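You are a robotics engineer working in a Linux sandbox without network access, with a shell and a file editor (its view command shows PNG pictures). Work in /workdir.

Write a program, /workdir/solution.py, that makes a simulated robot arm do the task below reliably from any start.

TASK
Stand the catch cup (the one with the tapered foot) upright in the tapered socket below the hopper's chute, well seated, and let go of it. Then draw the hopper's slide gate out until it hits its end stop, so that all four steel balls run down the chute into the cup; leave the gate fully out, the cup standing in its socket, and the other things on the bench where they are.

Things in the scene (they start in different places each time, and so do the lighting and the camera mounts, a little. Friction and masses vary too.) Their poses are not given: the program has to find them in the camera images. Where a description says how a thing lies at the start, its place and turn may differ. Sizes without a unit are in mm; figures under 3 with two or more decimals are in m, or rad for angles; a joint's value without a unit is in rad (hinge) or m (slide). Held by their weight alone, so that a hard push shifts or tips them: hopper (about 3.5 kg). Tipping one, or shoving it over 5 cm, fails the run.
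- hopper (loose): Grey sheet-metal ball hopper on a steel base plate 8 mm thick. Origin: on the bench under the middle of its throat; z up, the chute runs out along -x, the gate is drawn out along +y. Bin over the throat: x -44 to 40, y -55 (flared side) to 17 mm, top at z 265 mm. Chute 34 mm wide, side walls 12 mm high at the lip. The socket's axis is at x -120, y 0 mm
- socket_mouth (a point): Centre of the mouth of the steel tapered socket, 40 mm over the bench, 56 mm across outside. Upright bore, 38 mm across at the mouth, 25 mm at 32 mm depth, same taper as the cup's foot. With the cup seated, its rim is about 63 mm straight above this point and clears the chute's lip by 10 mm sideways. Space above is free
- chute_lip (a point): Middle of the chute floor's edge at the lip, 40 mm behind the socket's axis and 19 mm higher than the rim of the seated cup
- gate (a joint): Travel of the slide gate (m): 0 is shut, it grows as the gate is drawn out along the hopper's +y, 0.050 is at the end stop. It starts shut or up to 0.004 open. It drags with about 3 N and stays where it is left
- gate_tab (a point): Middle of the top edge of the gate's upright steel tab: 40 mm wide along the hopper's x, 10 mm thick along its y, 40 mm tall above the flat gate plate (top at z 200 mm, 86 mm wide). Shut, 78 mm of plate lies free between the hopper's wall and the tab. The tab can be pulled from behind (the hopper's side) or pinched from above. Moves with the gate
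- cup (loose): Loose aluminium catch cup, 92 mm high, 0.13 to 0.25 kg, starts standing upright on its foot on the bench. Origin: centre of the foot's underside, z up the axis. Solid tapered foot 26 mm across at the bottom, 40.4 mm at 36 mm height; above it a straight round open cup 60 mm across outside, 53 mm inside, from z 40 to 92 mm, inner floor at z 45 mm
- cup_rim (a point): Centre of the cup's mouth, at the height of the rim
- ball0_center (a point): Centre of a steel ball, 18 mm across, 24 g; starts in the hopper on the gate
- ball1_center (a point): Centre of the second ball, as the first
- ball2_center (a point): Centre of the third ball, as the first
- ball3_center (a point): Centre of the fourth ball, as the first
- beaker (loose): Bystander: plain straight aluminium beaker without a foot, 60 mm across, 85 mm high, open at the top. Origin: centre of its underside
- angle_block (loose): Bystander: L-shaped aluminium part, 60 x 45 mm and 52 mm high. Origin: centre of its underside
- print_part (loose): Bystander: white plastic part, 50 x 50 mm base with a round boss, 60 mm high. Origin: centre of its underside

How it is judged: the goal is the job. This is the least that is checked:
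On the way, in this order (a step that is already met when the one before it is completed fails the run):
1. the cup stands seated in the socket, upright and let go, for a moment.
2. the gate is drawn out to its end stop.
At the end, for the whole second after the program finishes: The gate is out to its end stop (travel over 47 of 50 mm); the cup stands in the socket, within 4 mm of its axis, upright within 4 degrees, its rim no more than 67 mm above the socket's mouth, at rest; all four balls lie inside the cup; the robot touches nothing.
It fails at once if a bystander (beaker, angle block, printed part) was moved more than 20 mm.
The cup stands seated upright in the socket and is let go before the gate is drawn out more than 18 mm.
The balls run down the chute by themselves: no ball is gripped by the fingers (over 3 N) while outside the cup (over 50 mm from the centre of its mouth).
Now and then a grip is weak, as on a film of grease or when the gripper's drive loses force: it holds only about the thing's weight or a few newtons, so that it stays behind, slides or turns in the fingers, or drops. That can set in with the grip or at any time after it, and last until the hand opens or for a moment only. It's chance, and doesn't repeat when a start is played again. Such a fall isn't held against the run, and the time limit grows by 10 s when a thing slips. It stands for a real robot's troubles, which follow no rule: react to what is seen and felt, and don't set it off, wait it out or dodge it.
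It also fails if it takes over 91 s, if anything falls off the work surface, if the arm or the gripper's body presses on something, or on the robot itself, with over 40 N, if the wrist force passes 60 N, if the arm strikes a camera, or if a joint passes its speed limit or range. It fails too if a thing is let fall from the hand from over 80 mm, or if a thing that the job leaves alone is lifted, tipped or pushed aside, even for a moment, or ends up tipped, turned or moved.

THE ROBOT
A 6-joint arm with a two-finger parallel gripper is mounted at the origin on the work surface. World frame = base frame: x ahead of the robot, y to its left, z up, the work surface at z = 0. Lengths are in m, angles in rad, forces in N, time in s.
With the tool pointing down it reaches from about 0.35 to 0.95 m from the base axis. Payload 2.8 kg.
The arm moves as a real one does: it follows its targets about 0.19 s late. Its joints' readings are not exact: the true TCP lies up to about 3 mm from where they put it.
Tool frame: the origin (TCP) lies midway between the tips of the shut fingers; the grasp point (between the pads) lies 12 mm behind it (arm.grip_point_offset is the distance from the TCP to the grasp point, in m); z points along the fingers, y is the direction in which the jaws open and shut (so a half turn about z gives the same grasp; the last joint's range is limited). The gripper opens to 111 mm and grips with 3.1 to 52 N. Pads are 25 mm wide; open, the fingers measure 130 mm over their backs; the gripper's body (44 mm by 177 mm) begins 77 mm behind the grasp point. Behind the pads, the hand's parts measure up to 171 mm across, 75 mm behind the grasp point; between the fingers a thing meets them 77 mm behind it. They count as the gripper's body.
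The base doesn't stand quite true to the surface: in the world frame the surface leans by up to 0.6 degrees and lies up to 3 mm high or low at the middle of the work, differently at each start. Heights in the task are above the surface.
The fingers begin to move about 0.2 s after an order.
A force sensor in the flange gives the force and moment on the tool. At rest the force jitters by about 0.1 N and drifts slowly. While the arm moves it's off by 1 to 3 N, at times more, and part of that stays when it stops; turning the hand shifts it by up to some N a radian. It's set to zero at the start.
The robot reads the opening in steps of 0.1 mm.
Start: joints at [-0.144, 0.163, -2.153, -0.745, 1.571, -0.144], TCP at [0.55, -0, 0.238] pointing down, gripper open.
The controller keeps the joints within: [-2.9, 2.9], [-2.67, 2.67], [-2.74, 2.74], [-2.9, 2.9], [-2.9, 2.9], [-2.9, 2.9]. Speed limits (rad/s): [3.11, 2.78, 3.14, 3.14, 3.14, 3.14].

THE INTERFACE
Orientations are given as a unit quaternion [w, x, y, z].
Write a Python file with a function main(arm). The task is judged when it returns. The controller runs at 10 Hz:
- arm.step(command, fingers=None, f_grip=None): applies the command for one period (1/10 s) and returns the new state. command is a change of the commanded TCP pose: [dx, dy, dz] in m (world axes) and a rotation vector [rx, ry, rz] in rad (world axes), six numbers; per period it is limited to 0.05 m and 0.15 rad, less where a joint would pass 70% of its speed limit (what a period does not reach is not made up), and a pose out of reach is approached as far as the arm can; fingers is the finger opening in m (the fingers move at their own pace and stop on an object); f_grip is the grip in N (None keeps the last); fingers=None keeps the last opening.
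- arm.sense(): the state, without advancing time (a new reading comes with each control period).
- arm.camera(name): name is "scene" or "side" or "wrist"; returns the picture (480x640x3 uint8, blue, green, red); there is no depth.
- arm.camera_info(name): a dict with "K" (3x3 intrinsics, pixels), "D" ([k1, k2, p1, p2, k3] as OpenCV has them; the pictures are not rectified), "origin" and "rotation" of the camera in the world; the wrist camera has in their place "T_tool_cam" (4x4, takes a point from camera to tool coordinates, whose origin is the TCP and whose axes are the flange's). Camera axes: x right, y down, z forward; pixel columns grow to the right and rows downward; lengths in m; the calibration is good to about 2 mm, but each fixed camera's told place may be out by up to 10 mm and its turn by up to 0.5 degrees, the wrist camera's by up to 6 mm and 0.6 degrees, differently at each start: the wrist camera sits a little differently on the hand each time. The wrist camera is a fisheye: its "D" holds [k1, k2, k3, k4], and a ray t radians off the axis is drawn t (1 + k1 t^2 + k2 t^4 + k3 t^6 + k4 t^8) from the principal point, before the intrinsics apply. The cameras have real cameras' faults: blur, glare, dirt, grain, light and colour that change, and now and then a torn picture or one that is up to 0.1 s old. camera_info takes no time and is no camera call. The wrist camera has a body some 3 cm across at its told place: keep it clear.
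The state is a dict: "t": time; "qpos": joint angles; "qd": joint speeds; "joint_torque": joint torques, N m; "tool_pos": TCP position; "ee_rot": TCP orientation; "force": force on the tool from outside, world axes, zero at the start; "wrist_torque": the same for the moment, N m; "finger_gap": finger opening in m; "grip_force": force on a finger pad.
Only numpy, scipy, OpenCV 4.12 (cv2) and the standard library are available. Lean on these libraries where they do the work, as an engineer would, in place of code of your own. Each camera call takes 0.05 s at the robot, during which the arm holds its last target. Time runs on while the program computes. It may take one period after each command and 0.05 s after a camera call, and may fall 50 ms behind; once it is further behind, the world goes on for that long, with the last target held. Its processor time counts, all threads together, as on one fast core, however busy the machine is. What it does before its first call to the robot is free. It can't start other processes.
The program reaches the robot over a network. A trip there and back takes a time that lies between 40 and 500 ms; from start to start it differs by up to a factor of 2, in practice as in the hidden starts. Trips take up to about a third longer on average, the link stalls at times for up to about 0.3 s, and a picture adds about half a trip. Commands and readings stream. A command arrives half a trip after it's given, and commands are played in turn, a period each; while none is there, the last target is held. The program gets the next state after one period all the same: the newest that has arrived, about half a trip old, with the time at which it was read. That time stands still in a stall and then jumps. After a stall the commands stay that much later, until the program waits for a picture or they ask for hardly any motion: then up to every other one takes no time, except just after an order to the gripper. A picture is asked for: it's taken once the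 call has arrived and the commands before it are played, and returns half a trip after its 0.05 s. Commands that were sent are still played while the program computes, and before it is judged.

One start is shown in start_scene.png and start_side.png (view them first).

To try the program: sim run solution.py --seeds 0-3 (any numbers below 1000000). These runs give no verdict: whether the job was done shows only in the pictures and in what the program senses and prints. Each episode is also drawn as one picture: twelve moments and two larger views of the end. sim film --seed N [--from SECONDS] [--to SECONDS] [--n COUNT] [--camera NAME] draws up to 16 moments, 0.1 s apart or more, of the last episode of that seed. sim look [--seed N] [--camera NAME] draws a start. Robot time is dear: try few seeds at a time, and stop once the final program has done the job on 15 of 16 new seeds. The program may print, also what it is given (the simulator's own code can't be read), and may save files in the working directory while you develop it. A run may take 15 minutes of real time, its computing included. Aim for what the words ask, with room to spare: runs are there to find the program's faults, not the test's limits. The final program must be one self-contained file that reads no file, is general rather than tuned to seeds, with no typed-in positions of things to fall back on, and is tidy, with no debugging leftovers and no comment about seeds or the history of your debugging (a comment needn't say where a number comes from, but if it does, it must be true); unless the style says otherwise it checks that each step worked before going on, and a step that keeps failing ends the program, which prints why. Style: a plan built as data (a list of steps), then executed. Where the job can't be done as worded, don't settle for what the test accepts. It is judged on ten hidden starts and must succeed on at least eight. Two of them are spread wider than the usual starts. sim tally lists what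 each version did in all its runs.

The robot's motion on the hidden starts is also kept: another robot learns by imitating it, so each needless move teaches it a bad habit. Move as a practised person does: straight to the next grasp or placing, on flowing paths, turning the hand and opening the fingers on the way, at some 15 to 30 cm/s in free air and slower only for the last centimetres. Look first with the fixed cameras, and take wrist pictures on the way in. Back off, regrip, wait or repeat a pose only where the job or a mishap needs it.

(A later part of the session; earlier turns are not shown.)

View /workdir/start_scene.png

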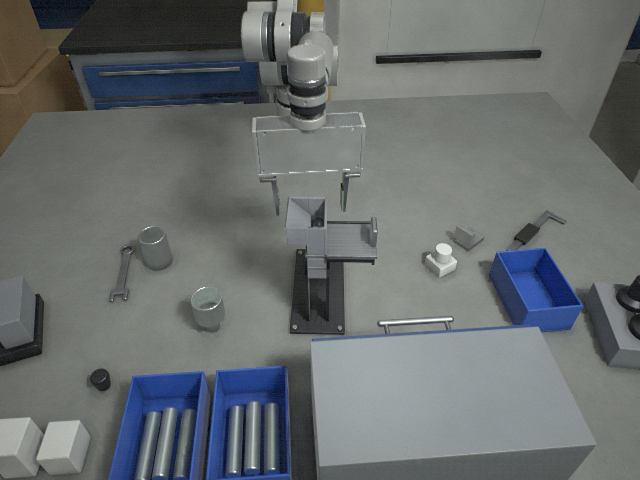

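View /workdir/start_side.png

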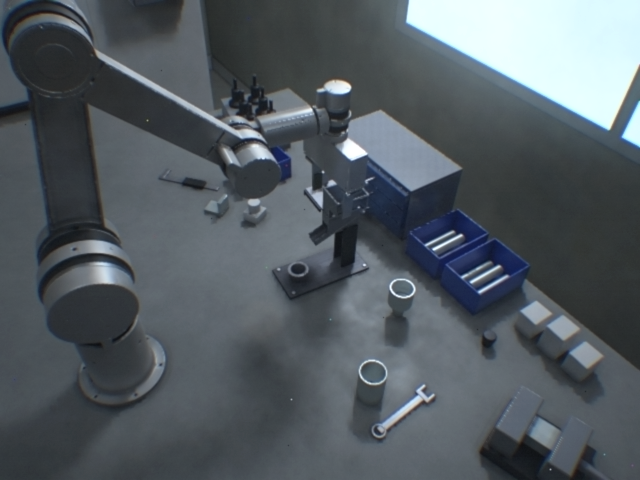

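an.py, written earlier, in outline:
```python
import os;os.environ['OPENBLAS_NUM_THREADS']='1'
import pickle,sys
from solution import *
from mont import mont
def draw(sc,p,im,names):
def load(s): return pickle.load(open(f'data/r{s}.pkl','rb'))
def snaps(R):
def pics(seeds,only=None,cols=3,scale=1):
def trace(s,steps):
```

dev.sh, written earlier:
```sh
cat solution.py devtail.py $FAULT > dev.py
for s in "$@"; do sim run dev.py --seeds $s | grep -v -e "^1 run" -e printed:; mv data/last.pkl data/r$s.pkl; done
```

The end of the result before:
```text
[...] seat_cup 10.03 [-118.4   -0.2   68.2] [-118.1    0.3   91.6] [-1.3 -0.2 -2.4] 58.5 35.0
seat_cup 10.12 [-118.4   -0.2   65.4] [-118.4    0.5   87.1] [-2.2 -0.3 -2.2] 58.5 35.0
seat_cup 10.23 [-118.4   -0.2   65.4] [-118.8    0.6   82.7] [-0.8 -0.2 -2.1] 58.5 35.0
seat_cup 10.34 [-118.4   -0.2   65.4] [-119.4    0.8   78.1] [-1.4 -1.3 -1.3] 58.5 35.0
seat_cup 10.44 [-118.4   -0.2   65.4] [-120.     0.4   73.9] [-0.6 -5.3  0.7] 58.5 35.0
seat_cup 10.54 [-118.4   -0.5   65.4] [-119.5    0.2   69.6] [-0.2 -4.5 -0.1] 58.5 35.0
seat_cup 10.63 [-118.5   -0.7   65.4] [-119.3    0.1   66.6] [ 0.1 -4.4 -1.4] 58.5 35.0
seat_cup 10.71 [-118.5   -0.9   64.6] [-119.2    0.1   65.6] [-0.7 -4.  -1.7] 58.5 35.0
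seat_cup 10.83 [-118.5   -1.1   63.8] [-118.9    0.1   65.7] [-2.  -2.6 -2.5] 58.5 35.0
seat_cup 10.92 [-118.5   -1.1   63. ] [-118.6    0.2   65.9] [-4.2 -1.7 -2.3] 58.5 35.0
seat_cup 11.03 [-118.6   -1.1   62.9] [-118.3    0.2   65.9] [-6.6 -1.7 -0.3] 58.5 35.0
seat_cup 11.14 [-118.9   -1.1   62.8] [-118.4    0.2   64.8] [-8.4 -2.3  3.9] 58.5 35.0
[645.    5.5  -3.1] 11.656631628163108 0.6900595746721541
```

```bash
cd /workdir; cat > f_slide.py <<'E'

G=[0]
def FAULT(s,c,k):
    if CUR[0]=='carry_cup':
        if s.n==0:k=dict(fingers=.062)
        if s.n==2:k=dict(fingers=.045)
        s.n+=1
    if CUR[0]=='draw_gate':
        G[0]+=1
        if G[0]==9:k=dict(fingers=.095)
    return c,k
E
F='grep -v -e survey -e check_cup -e grip_cup -e drawn -e reach_cup -e sight_cup'; bash dev.sh 103 105 | $F; FAULT=f_slide.py bash dev.sh 21 | $F; python3 -c "
from an import *
audit([103,105,21])"
```

View /workdir/z2.png

```text
seed 103: ran (19.83 s, 0.97 s of it while the program computed)
  peaks (forces smoothed over 0.04 s; joint_speed as a share of its limit): {'wrist_N': 15.93, 'joint_speed': 0.42}
    6.9 sight_socket qd 0.011 hop [631.   -8.4  -2.7] [-0.1 -0.1 17.2] gate 2.4 cup [466.6 -96.8  60.6] 1 held [-16.3  -0.1  53.7] [15.3  0.3]
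    9.4 seat_cup 
    12.3 sight_gate qd 0.008 hop [630.4  -6.9  -4.1] [-0.1 -0.3 17.6] gate 2.7
    16.0 check_gate qd 0.020 hop [629.7  -7.1  -4.4] [ 0.  -0.4 17.8] gate 50.5
    Done: the cup is seated and the gate is out at its end stop.
    end t 16.0
seed 105: ran (19.78 s, 0.84 s of it while the program computed)
  peaks (forces smoothed over 0.04 s; joint_speed as a share of its limit): {'wrist_N': 8.13, 'joint_speed': 0.48}
    7.6 sight_socket qd 0.024 hop [618.9  84.    3.2] [-0.2  0.1  5.1] gate 2.5 cup [468.6  -0.2  68. ] 1 held [-21.5   0.3  48.7] [16.4 -0. ]
    10.1 seat_cup 
    12.9 sight_gate qd 0.011 hop [622.1  82.4   1. ] [-0.1  0.4  4.6] gate 1.9
    16.3 check_gate qd 0.017 hop [621.8  81.4   0.6] [-0.1  0.4  4.4] gate 49.3
    Done: the cup is seated and the gate is out at its end stop.
    end t 16.3
seed 21: ran (25.7 s, 0.96 s of it while the program computed)
  peaks (forces smoothed over 0.04 s; joint_speed as a share of its limit): {'wrist_N': 26.81, 'joint_speed': 0.38}
    8.5 sight_socket qd 0.019 hop [666.7  42.3  -0.5] [ -0.2   0.3 -10.5] gate 3.1 cup [504.    3.7  54.8] 1 held [-10.   -0.2  62.8] [11.   0.5]
    10.2 seat_cup 
    13.2 sight_gate qd 0.009 hop [669.6  39.8  -0.3] [ -0.2   0.2 -10.9] gate 2.6
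    'draw gate' failed: the finger did not feel the gate's end stop. Going on from 'sight gate'.
    18.1 sight_gate qd 0.007 hop [670.6  39.4   0.4] [ -0.3   0.1 -11. ] gate 28.4
    22.1 check_gate qd 0.013 hop [670.7  40.2  -0.2] [ -0.4  -0.1 -11.1] gate 49.4
    Done: the cup is seated and the gate is out at its end stop.
    end t 22.1
103 rim-mouth [-0.3  0.4 62.2] lean 0.5 pad max 3.1 drag 1.7 gap max 42.8 seat F [ 9.1  4.8 14. ]
105 rim-mouth [ 0.7  0.5 61.8] lean 0.9 pad max 3.1 drag 1.7 gap max 42.7 seat F [2.2 4.9 6. ]
21 rim-mouth [-0.1  0.2 61.2] lean 1.1 pad max 3.4 drag 1.5 gap max 95.0 seat F [10.1  4.3 24.9]
```

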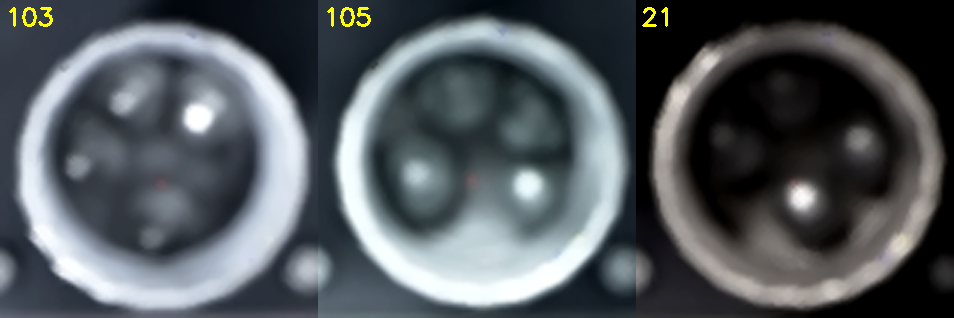

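```bash
cd /workdir; python3 - <<'E'
from an import *
o=[]
for s in (18,2,7,11,13,4,20,100,101,102,103,104,105,21):
    R=load(s);a=[p for p in R['pics'] if p[0]=='check_cup'][-1];b=[p for p in R['pics'] if p[0]=='audit' and p[1]=='side'][-1]
    sc=Scene(R['info']);sc.poses=R['snaps'][-1][1];A,B=[Picture('side',x[2],R['info']['side'],x[3]) for x in(a,b)]
    T=inv(sc.poses['side'])@sc.poses['hopper']@pose(SEAT);g=grid(.024,.002);g=g[norm(g,axis=1)<.023];r=[]
    for c in (CUP_RIM,UP*.02,np.array([-.04,-.04,0]),np.array([-.04,.04,0])):
        uv=A.project(apply(T,g+c))[None];r.append(norm(sample(A.direction,uv)-sample(B.direction,uv),axis=2).mean())
    print(s,*['%.2f'%x for x in r])
E
sed -n '1,20p;/^class Picture/,/^def tool_poses/p' solution.py; awk 'length>120' solution.py | wc -l; wc -l solution.py
```

```text
18 0.81 0.10 0.09 0.08
2 0.48 0.10 0.07 0.08
7 0.70 0.17 0.14 0.37
11 0.64 0.22 0.07 0.10
13 0.57 0.33 0.21 0.16
4 0.69 0.24 0.15 0.13
20 0.48 0.06 0.05 0.05
100 0.81 0.24 0.29 0.14
101 0.70 0.11 0.09 0.07
102 0.62 0.14 0.10 0.14
103 0.75 0.20 0.24 0.25
104 0.71 0.12 0.06 0.05
105 0.49 0.13 0.22 0.35
21 0.56 0.38 0.31 0.45
"""Seat the catch cup in the hopper's socket, then draw the hopper's gate out to its end stop.

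Things are found by fitting their outlines to the edges in the pictures. The job itself is the
list of steps in PLAN at the end of the file.
"""
import copy
from collections import Counter, namedtuple

import cv2
import numpy as np
from scipy.interpolate import BSpline
from scipy.spatial.transform import Rotation

cv2.setNumThreads(1)

MM = 1e-3
DEG = np.pi / 180
UP = np.array([0.0, 0.0, 1.0])


class Picture:
    """One camera picture, reduced to its edges, with the hand's pose at that moment."""

    def __init__(self, camera, image, info, state):
        self.camera, self.K, self.D = camera, info["K"], info["D"]
        self.tool = quat_pose(state["tool_pos"], state["ee_rot"])
        self.hand = hand_shape(state["finger_gap"])
        close = camera == "wrist"
        image = np.sqrt((cv2.medianBlur(image, 3) if close else image) + np.float32(4))
        image = cv2.GaussianBlur(image, (0, 0), 1.3 if close else 0.8)
        gx, gy = cv2.Scharr(image, -1, 1, 0), cv2.Scharr(image, -1, 0, 1)
        xx, xy, yy = (cv2.transform(p, np.ones((1, 3))) for p in (gx * gx, gx * gy, gy * gy))
        grain = max(float(np.median((xx + yy)[::4, ::4])), 0.5)
        self.tensor = cv2.merge([xx, xy, yy]) / grain
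        strength = (xx + yy + 0.6 * cv2.GaussianBlur(xx + yy, (0, 0), 4.0 if close else 2.5)) / 1.5 + grain
        self.direction = cv2.merge([(xx - yy) / strength, 2 * xy / strength])
        self.blurred = {}

    def project(self, p):
        """Pixels of points given in the camera's frame."""
        x, y, z = p[..., 0], p[..., 1], np.maximum(p[..., 2], 1e-3)
        k = [float(d) for d in self.D]
        if self.camera == "wrist":
            r = np.sqrt(x * x + y * y) + 1e-9
            t = np.arctan2(r, z)
            s = t * t
            scale = t * (1 + s * (k[0] + s * (k[1] + s * (k[2] + s * k[3])))) / r
            x, y = x * scale, y * scale
        else:
            x, y = x / z, y / z
            if any(k):
                s = x * x + y * y
                scale = 1 + s * (k[0] + s * (k[1] + s * k[4])) + 2 * (k[2] * y + k[3] * x)
                x, y = x * scale + k[3] * s, y * scale + k[2] * s
        (fx, _, cx), (_, fy, cy) = self.K[:2].tolist()
        return np.stack([fx * x + cx, fy * y + cy], -1)

    def trace(self, points, directions):
        """Pixels and edge normals of an outline given in the camera's frame."""
        uv = self.project(points)
        along = unit(self.project(points + 1e-4 * directions) - uv)
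        return uv, np.c_[-along[:, 1], along[:, 0]]

    def agreement(self, uv, normals, blur):
        """For each row of pixels, the summed evidence for edges with these normals."""
        if blur not in self.blurred:
            self.blurred[blur] = cv2.GaussianBlur(self.direction, (0, 0), blur)
        nx, ny = normals.T
        wanted = np.c_[nx * nx - ny * ny, 2 * nx * ny].astype(np.float32)
        return sample(self.blurred[blur], uv).reshape(len(uv), -1) @ wanted.ravel()

    def erase(self, uv):
        """Drop the evidence around pixels that are already explained."""
        for u, v in np.round(uv).astype(int).tolist():
            cv2.circle(self.direction, (u, v), 5 if self.camera == "wrist" else 2, (0, 0), -1)
        self.blurred = {}

    def keep_changes(self, earlier):
        """Drop the evidence for edges that an earlier picture from this camera showed too."""
        same = (self.direction * earlier.direction).sum(2) / ((self.direction ** 2).sum(2) + 1e-6)
        self.direction *= 1 - np.clip(same, 0, 1)[..., None]
        self.blurred = {}

    def nearest_edges(self, uv, normals, reach):
        """Distance along each normal to the best edge nearby, and a weight for it."""
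        steps = np.arange(-reach, reach + 0.01, 0.5)
        line = uv[:, None] + steps[:, None] * normals[:, None]
        along = (normals[:, ::-1] * [1, -1])[:, None]
        tensor = sum(sample(self.tensor, line + k * along) for k in (-1.5, 0, 1.5)) / 3
        nx, ny = normals.T
        across = np.einsum("nsk,nk->ns", tensor, np.c_[nx * nx - ny * ny, 4 * nx * ny, ny * ny - nx * nx])
        edge = np.sqrt(np.maximum(across, 0))
        before, peak, after = edge[:, :-2], edge[:, 1:-1], edge[:, 2:]
        merit = np.sqrt(peak) * (peak > before) * (peak >= after) * np.exp(-1.5 * (steps[1:-1] / reach) ** 2)
        best = np.arange(len(uv)), merit.argmax(1)
        a, b, c = before[best], peak[best], after[best]
        offset = steps[1:-1][best[1]] + np.clip(0.25 * (a - c) / (a - 2 * b + c - 1e-9), -0.5, 0.5)
        return offset, (merit[best] > 0) * b * b / (b * b + 9)


# ---------------------------------------------------------------- what is known of the scene

class Scene:
    """Poses of the cameras and the things, with their joint covariance.

    The wrist camera's pose is relative to the tool and the gate's to the hopper.
    """

    FRAMES = ("scene", "side", "wrist", "hopper", "gate", "cup", "beaker")

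    def __init__(self, infos):
        self.poses = {}
        self.slot = {name: slice(6 * i, 6 * i + 6) for i, name in enumerate(self.FRAMES)}
        self.cov = np.eye(6 * len(self.FRAMES)) * 1e-12
        for name in ("scene", "side"):
            self.put(name, quat_pose(infos[name]["origin"], infos[name]["rotation"]), 5 * MM, 0.25 * DEG)
        self.put("wrist", np.array(infos["wrist"]["T_tool_cam"]), 3 * MM, 0.3 * DEG)

    def put(self, name, T, shift, turn):
        """Set a pose afresh, with the standard deviations of its place and its turn."""
        self.poses[name] = T
        self.cov[self.slot[name], :] = self.cov[:, self.slot[name]] = 0
        self.loosen(name, shift, turn)

    def loosen(self, name, shift, turn):
        spread = np.r_[np.ones(3) * shift, np.ones(3) * turn]
        self.cov[self.slot[name], self.slot[name]] += np.diag(spread ** 2 + 1e-12)

    def world(self, name, picture=None, poses=None):
        poses = poses or self.poses
        if name == "hand":
            return picture.tool
        if name == "wrist":
            return picture.tool @ poses[name]
        return poses["hopper"] @ poses[name] if name == "gate" else poses[name]

    def visible(self, picture, name, thin=1):
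        """The part of a thing's outline that the picture can show, in the thing's frame."""
        shapes = {n: s for n, s in SHAPES.items() if n in self.poses} | {"hand": picture.hand}
        camera, T = self.world(picture.camera, picture), self.world(name, picture)
        edges = shapes[name].outline(apply(inv(T), camera[:3, 3]))[::thin]
        local = apply(inv(camera) @ T, edges[:, :3])
        inside = (np.abs(picture.project(local) - [320, 240]) < [314, 234]).all(1)
        edges = edges[inside & (local[:, 2] > 0.04)]
        for other, shape in shapes.items() if name != "hand" else ():
            back = inv(self.world(other, picture))
            edges = edges[~shape.hides(apply(back @ T, edges[:, :3]), apply(back, camera[:3, 3]))]
        return edges

    def erase(self, picture, name):
        T = inv(self.world(picture.camera, picture)) @ self.world(name, picture)
        picture.erase(picture.project(apply(T, self.visible(picture, name)[:, :3])))

    def scores(self, pictures, names, offsets=np.zeros((1, 3)), blur=1.0, thin=1):
        """How well the things' outlines lie on edges (-1 to 1), at each world offset."""
        total, count = np.zeros(len(offsets)), 10 / thin
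        for picture in pictures:
            back = inv(self.world(picture.camera, picture))
            shifts = (offsets @ back[:3, :3].T).astype(np.float32)[:, None]
            for name in names:
                edges, T = self.visible(picture, name, thin), back @ self.world(name, picture)
                if len(edges):
                    points = apply(T, edges[:, :3])
                    _, normals = picture.trace(points, edges[:, 3:] @ T[:3, :3].T)
                    total += picture.agreement(picture.project(points.astype(np.float32) + shifts), normals, blur)
                    count += len(edges)
        return total / count

    def search(self, pictures, names, starts, offsets, blur, thin=1):
        """Try the first thing at each start and offset. Leaves it at the best pose and returns
        the best (score, pose) of each start, highest first."""
        found = []
        for start in starts:
            self.poses[names[0]] = start
            scores = self.scores(pictures, names, offsets, blur, thin)
            found.append((scores.max(), moved(start, offsets[scores.argmax()])))
        found.sort(key=lambda f: -f[0])
        self.poses[names[0]] = found[0][1]
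        return found

    def aim(self, picture, names, reach, step, blur):
        """Slide a camera across its line of sight until the things' outlines lie on edges."""
        slides = grid(reach, step)
        R = self.world(picture.camera, picture)[:3, :3]
        best = slides[self.scores([picture], names, -slides @ R.T, blur).argmax()]
        self.poses[picture.camera] = self.poses[picture.camera] @ pose(best)

    def fit(self, sightings, prior, reaches=(4, 3, 2.5, 2.5)):
        """Robust Gauss-Newton fit of all poses to (picture, thing) pairs; `prior` holds the
        poses that the covariance belongs to."""
        prior = self.poses | prior
        stiffness = inv(self.cov)
        outlines = [(picture, name, self.visible(picture, name)) for picture, name in sightings]
        for reach in reaches:
            drift = np.zeros(len(stiffness))
            for frame, T in self.poses.items():
                was = prior[frame]
                drift[self.slot[frame]] = np.r_[T[:3, 3] - was[:3, 3], rotvec_of(T[:3, :3] @ was[:3, :3].T)]
            H, g = stiffness.copy(), -stiffness @ drift
            for picture, name, edges in outlines:
                if len(edges):
                    J, miss, weight = self._linearise(picture, name, edges, reach)
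                    H += J.T @ (J * weight[:, None])
                    g += J.T @ (miss * weight)
            change = np.linalg.solve(H, g)
            for frame, T in self.poses.items():
                self.poses[frame] = moved(T, *change[self.slot[frame]].reshape(2, 3))
        self.cov = inv(H)

    def _linearise(self, picture, name, edges, reach):
        def in_camera(poses):
            return inv(self.world(picture.camera, picture, poses)) @ self.world(name, picture, poses)

        scale = 2.0 if picture.camera == "wrist" else 1.0
        T = in_camera(self.poses)
        points = apply(T, edges[:, :3])
        uv, normals = picture.trace(points, edges[:, 3:] @ T[:3, :3].T)
        miss, weight = picture.nearest_edges(uv, normals, reach * scale)
        weight = weight / (1 + (miss / (0.4 * reach * scale)) ** 2) ** 2 / (2 * scale) ** 2
        h = 1e-6
        slope = np.stack([((picture.project(points + d) - uv) * normals).sum(1) / h for d in h * np.eye(3)], 1)
        J = np.zeros((len(edges), len(self.cov)))
        for frame in {picture.camera, name, "hopper" if name == "gate" else name} - {"hand"}:
            for i, d in enumerate(h * np.eye(6)):
                nudged = in_camera(self.poses | {frame: moved(self.poses[frame], d[:3], d[3:])})
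                J[:, self.slot[frame].start + i] = (apply(nudged - T, edges[:, :3]) * slope).sum(1) / h
        return J, miss, weight


# ---------------------------------------------------------------- finding things

HOPPER_PARTS = ["hopper", "gate"]
REACH = 0.9   # things are looked for up to this far from the robot's base
SEEN = 0.22   # least score of an outline that counts as found


def calibrate_wrist(scene, picture):
    """Correct the wrist camera's place on the hand from where it sees the fingers."""
    prior = dict(scene.poses)
    scene.aim(picture, ["hand"], 8 * MM, 0.7 * MM, 3.0)
    scene.fit([(picture, "hand")], prior, (6, 5, 4, 3, 2.5, 2.5))
    require(scene.scores([picture], ["hand"])[0] > SEEN, "the wrist camera does not show the fingers")


def find_hopper(scene, fixed):
    """Search the bench ahead of the robot for the hopper."""
    scene.put("gate", pose((0, 2 * MM, 0)), np.array([0, 2, 0]) * MM, 0)
    starts = [pose((0.64, 0, 0), UP * yaw * DEG) for yaw in range(-72, 73, 6)]
    rough = scene.search(fixed, HOPPER_PARTS, starts, grid(0.26, 0.012), 3.0, thin=5)
    starts = [moved(T, 0, UP * yaw * DEG) for _, T in rough[:3] for yaw in (-2, 2)]
    scene.search(fixed, HOPPER_PARTS, starts, grid(0.012, 0.004), 2.0, thin=2)
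    scene.put("hopper", scene.poses["hopper"], np.array([30, 30, 2.5]) * MM, np.array([0.3, 0.3, 10]) * DEG)
    prior = dict(scene.poses)
    for picture in fixed:
        scene.aim(picture, HOPPER_PARTS, 16 * MM, 2 * MM, 1.0)
    scene.fit([(picture, name) for picture in fixed for name in HOPPER_PARTS], prior)
    require(scene.scores(fixed, HOPPER_PARTS)[0] > SEEN, "the fixed cameras do not show the hopper")


def refine_hopper(scene, picture, reach, yaws=(0,)):
    """Correct the hopper's pose from a wrist picture."""
    prior = dict(scene.poses)
    starts = [moved(prior["hopper"], 0, UP * yaw * DEG) for yaw in yaws]
    scene.search([picture], HOPPER_PARTS, starts, grid(reach, 1.5 * MM), 2.5, thin=2)
    confirm(scene, [picture], HOPPER_PARTS, prior)


def track_hopper(scene, picture):
    """Measure the hopper again from close by; search more widely if it has been nudged."""
    scene.loosen("hopper", 2 * MM, 0.25 * DEG)
    try:
        refine_hopper(scene, picture, 9 * MM)
    except StepFailed:
        was = scene.poses["hopper"]
        starts = [moved(was, 0, UP * yaw * DEG) for yaw in range(-20, 21, 2)]
        if scene.search([picture], HOPPER_PARTS, starts, grid(45 * MM, 1.5 * MM), 2.5, thin=2)[0][0] < 1.5 * SEEN:
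            scene.poses["hopper"] = was
            raise
        scene.loosen("hopper", np.array([10, 10, 0]) * MM, UP * 3 * DEG)
        refine_hopper(scene, picture, 3 * MM)


def refine_cup(scene, pictures):
    prior = dict(scene.poses)
    turns = (0, -6, 6, -12, 12) if lean_of(prior["cup"]) > FALLEN else (0,)
    scene.search(pictures, ["cup"], [turned_cup(prior["cup"], turn * DEG) for turn in turns], grid(20 * MM, 1 * MM), 1.5)
    confirm(scene, pictures, ["cup"], prior)


def confirm(scene, pictures, names, prior):
    """Fit things to pictures; the fit is undone if their outlines are not there."""
    cov = scene.cov.copy()
    scene.fit([(picture, name) for picture in pictures for name in names], prior)
    if scene.scores(pictures, names)[0] < SEEN:
        scene.poses, scene.cov = prior, cov
        raise StepFailed(f"the {pictures[0].camera} camera does not show the {names[0]} where it should be")


def distinct(spots, count):
    """The best places among (score, place) pairs that lie apart from each other."""
    places = []
    for _, place in sorted(spots, key=lambda spot: -spot[0]):
        if len(places) < count and all(norm(place - other) > 0.05 for other in places):
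            places.append(place)
    return places


def find_vessels(scene, fixed):
    """Find the two upright vessels and tell the cup from the beaker."""
    for picture in fixed:
        for name in HOPPER_PARTS:
            scene.erase(picture, name)
    spots, offsets = [], grid(0.068, 0.004)
    for x in np.arange(0.28, 0.81, 0.13):
        for y in np.arange(-0.52, 0.53, 0.13):
            scene.poses["cup"] = pose((x, y, -3 * MM))
            scores = scene.scores(fixed, ["cup"], offsets, 1.0, thin=2)
            scores[norm(offsets[:, :2] + (x, y), axis=1) > REACH] = -1
            for _ in range(2):
                best = scores.argmax()
                spots.append((scores[best], offsets[best] + (x, y, 0)))
                scores[norm(offsets - offsets[best], axis=1) < 0.05] = -1
    places = distinct(spots, 7)
    matches, offsets = [], grid(13.5 * MM, 1.5 * MM, np.array([-3, 0, 3]) * MM)
    for name in ("cup", "beaker"):
        matches.append([scene.search(fixed, [name], [pose(place)], offsets, 0.6)[0] for place in places])
        del scene.poses[name]
    pairs = [(cup, beaker) for i, cup in enumerate(matches[0]) for j, beaker in enumerate(matches[1]) if i != j]
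    for name, (score, T) in zip(("cup", "beaker"), max(pairs, key=lambda pair: pair[0][0] + pair[1][0])):
        require(score > SEEN, f"the fixed cameras do not show the {name}")
        scene.put(name, T, np.array([6, 6, 3]) * MM, 0.4 * DEG)


def resting_cup(place, heading, lean):
    """Pose of the cup on the bench, its axis leaning by `lean` towards `heading`."""
    R = pose(rotvec=UP * heading) @ pose(rotvec=(0, lean, 0))
    height = CUP_WIDTH / 2 * np.sin(lean) if lean else CUP_SHOULDER[2]
    return pose((*place[:2], height)) @ R @ pose(-CUP_SHOULDER)


def turned_cup(T, angle):
    """The cup's pose, turned about the vertical through its shoulder."""
    middle = apply(T, CUP_SHOULDER)
    return pose(middle, UP * angle) @ pose(-middle) @ T


def find_lost_cup(scene, fixed, wrist, earlier, stood):
    """Find the cup after it has left the fingers: where it stood, in the socket, or fallen."""
    pictures = fixed + [wrist]
    found = scene.search(pictures, ["cup"], [stood], grid(12 * MM, 2 * MM), 1.0)
    if found[0][0] < 1.6 * SEEN:
        for picture, before in zip(fixed, earlier):
            picture.keep_changes(before)
        found += scene.search(fixed, ["cup"], [scene.poses["hopper"] @ pose(SEAT)], grid(4 * MM, 1 * MM), 1.0)
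        del scene.poses["cup"]
        for name in ("hand", "hopper", "gate", "beaker"):
            scene.erase(wrist, name)
        stances = [(0, 0)] + [(heading * DEG, np.mean(CUP_LEANS)) for heading in range(0, 360, 20)]
        starts = [resting_cup(wrist.tool[:3, 3] + tile, *stance) for tile in grid(0.24, 0.24) for stance in stances]
        rough = scene.search(fixed, ["cup"], starts, grid(0.126, 0.007), 1.8, thin=3)
        places = distinct([(score, apply(T, CUP_SHOULDER)) for score, T in rough], 4)
        stances = [(0, 0)] + [(heading * DEG, lean) for heading in range(0, 360, 10) for lean in CUP_LEANS]
        starts = [resting_cup(place, *stance) for place in places for stance in stances]
        rough = scene.search(pictures, ["cup"], starts, grid(42 * MM, 3 * MM), 1.3, thin=3)
        starts = [turned_cup(T, turn * DEG) for _, T in rough[:8] for turn in (-4, 0, 4)]
        found += scene.search(pictures, ["cup"], starts, grid(6 * MM, 1.5 * MM, np.array([-2, 1, 4, 8]) * MM), 1.0)
    score, T = max(found, key=lambda f: f[0])
    scene.put("cup", T, np.array([8, 8, 4]) * MM, 5 * DEG)
    require(score > SEEN, "the cameras do not show where the cup went")


def find_held_cup(scene, picture, held, pivot):
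    """The gripped cup's pose: it may have slid down or swung about the pads. If the picture
    does not show it, it is taken to sit as before."""
    starts = [picture.tool @ pose(pivot, (0, swing * DEG, 0)) @ pose(-pivot) @ held for swing in (0, -8, 8, -18, 18)]
    scene.search([picture], ["cup"], starts, grid(4.5 * MM, 1.5 * MM, np.arange(-33, 10, 3) * MM), 2.0, thin=2)
    scene.put("cup", scene.poses["cup"], 5 * MM, 4 * DEG)
    try:
        confirm(scene, [picture], ["cup"], dict(scene.poses))
    except StepFailed:
        scene.poses["cup"] = starts[0]
    # One picture tells distance poorly, so a small slide along the line of sight is mostly noise.
    seen = scene.poses["cup"]
    slide, sight = (seen - starts[0])[2, 3], apply(seen, CUP_GRIP) - scene.world("wrist", picture)[:3, 3]
    if slide > -8 * MM:
        scene.poses["cup"] = moved(seen, -0.65 * slide * sight / sight[2])
    return scene.poses["cup"]


def lean_of(T):
    return np.arccos(np.clip(T[2, 2], -1, 1))


def yaw_of(T):
    return np.arctan2(T[1, 0], T[0, 0])


# ---------------------------------------------------------------- the arm's geometry
# A hand pose is (x, y, z, yaw, tilt): the TCP, the heading of the wrist camera's side of the hand,
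# and the swing of the fingers from straight down towards that heading. The jaws stay level.

SHOULDER, UPPER_ARM, FOREARM, WRIST_LINK, WRIST_OFFSET, HAND = 0.2974, 0.4161, 0.3506, 0.2192, 0.0791, 0.2319
JOINT_RANGE = np.array([2.9, 2.67, 2.74, 2.9, 2.9, 2.9]) - 0.01
JOINT_SPEED = 1.6
ROOM = 25 * MM         # clearance wanted in free air
LEAST_ROOM = 4 * MM


def tool_poses(hands):
1
1131 solution.py
```

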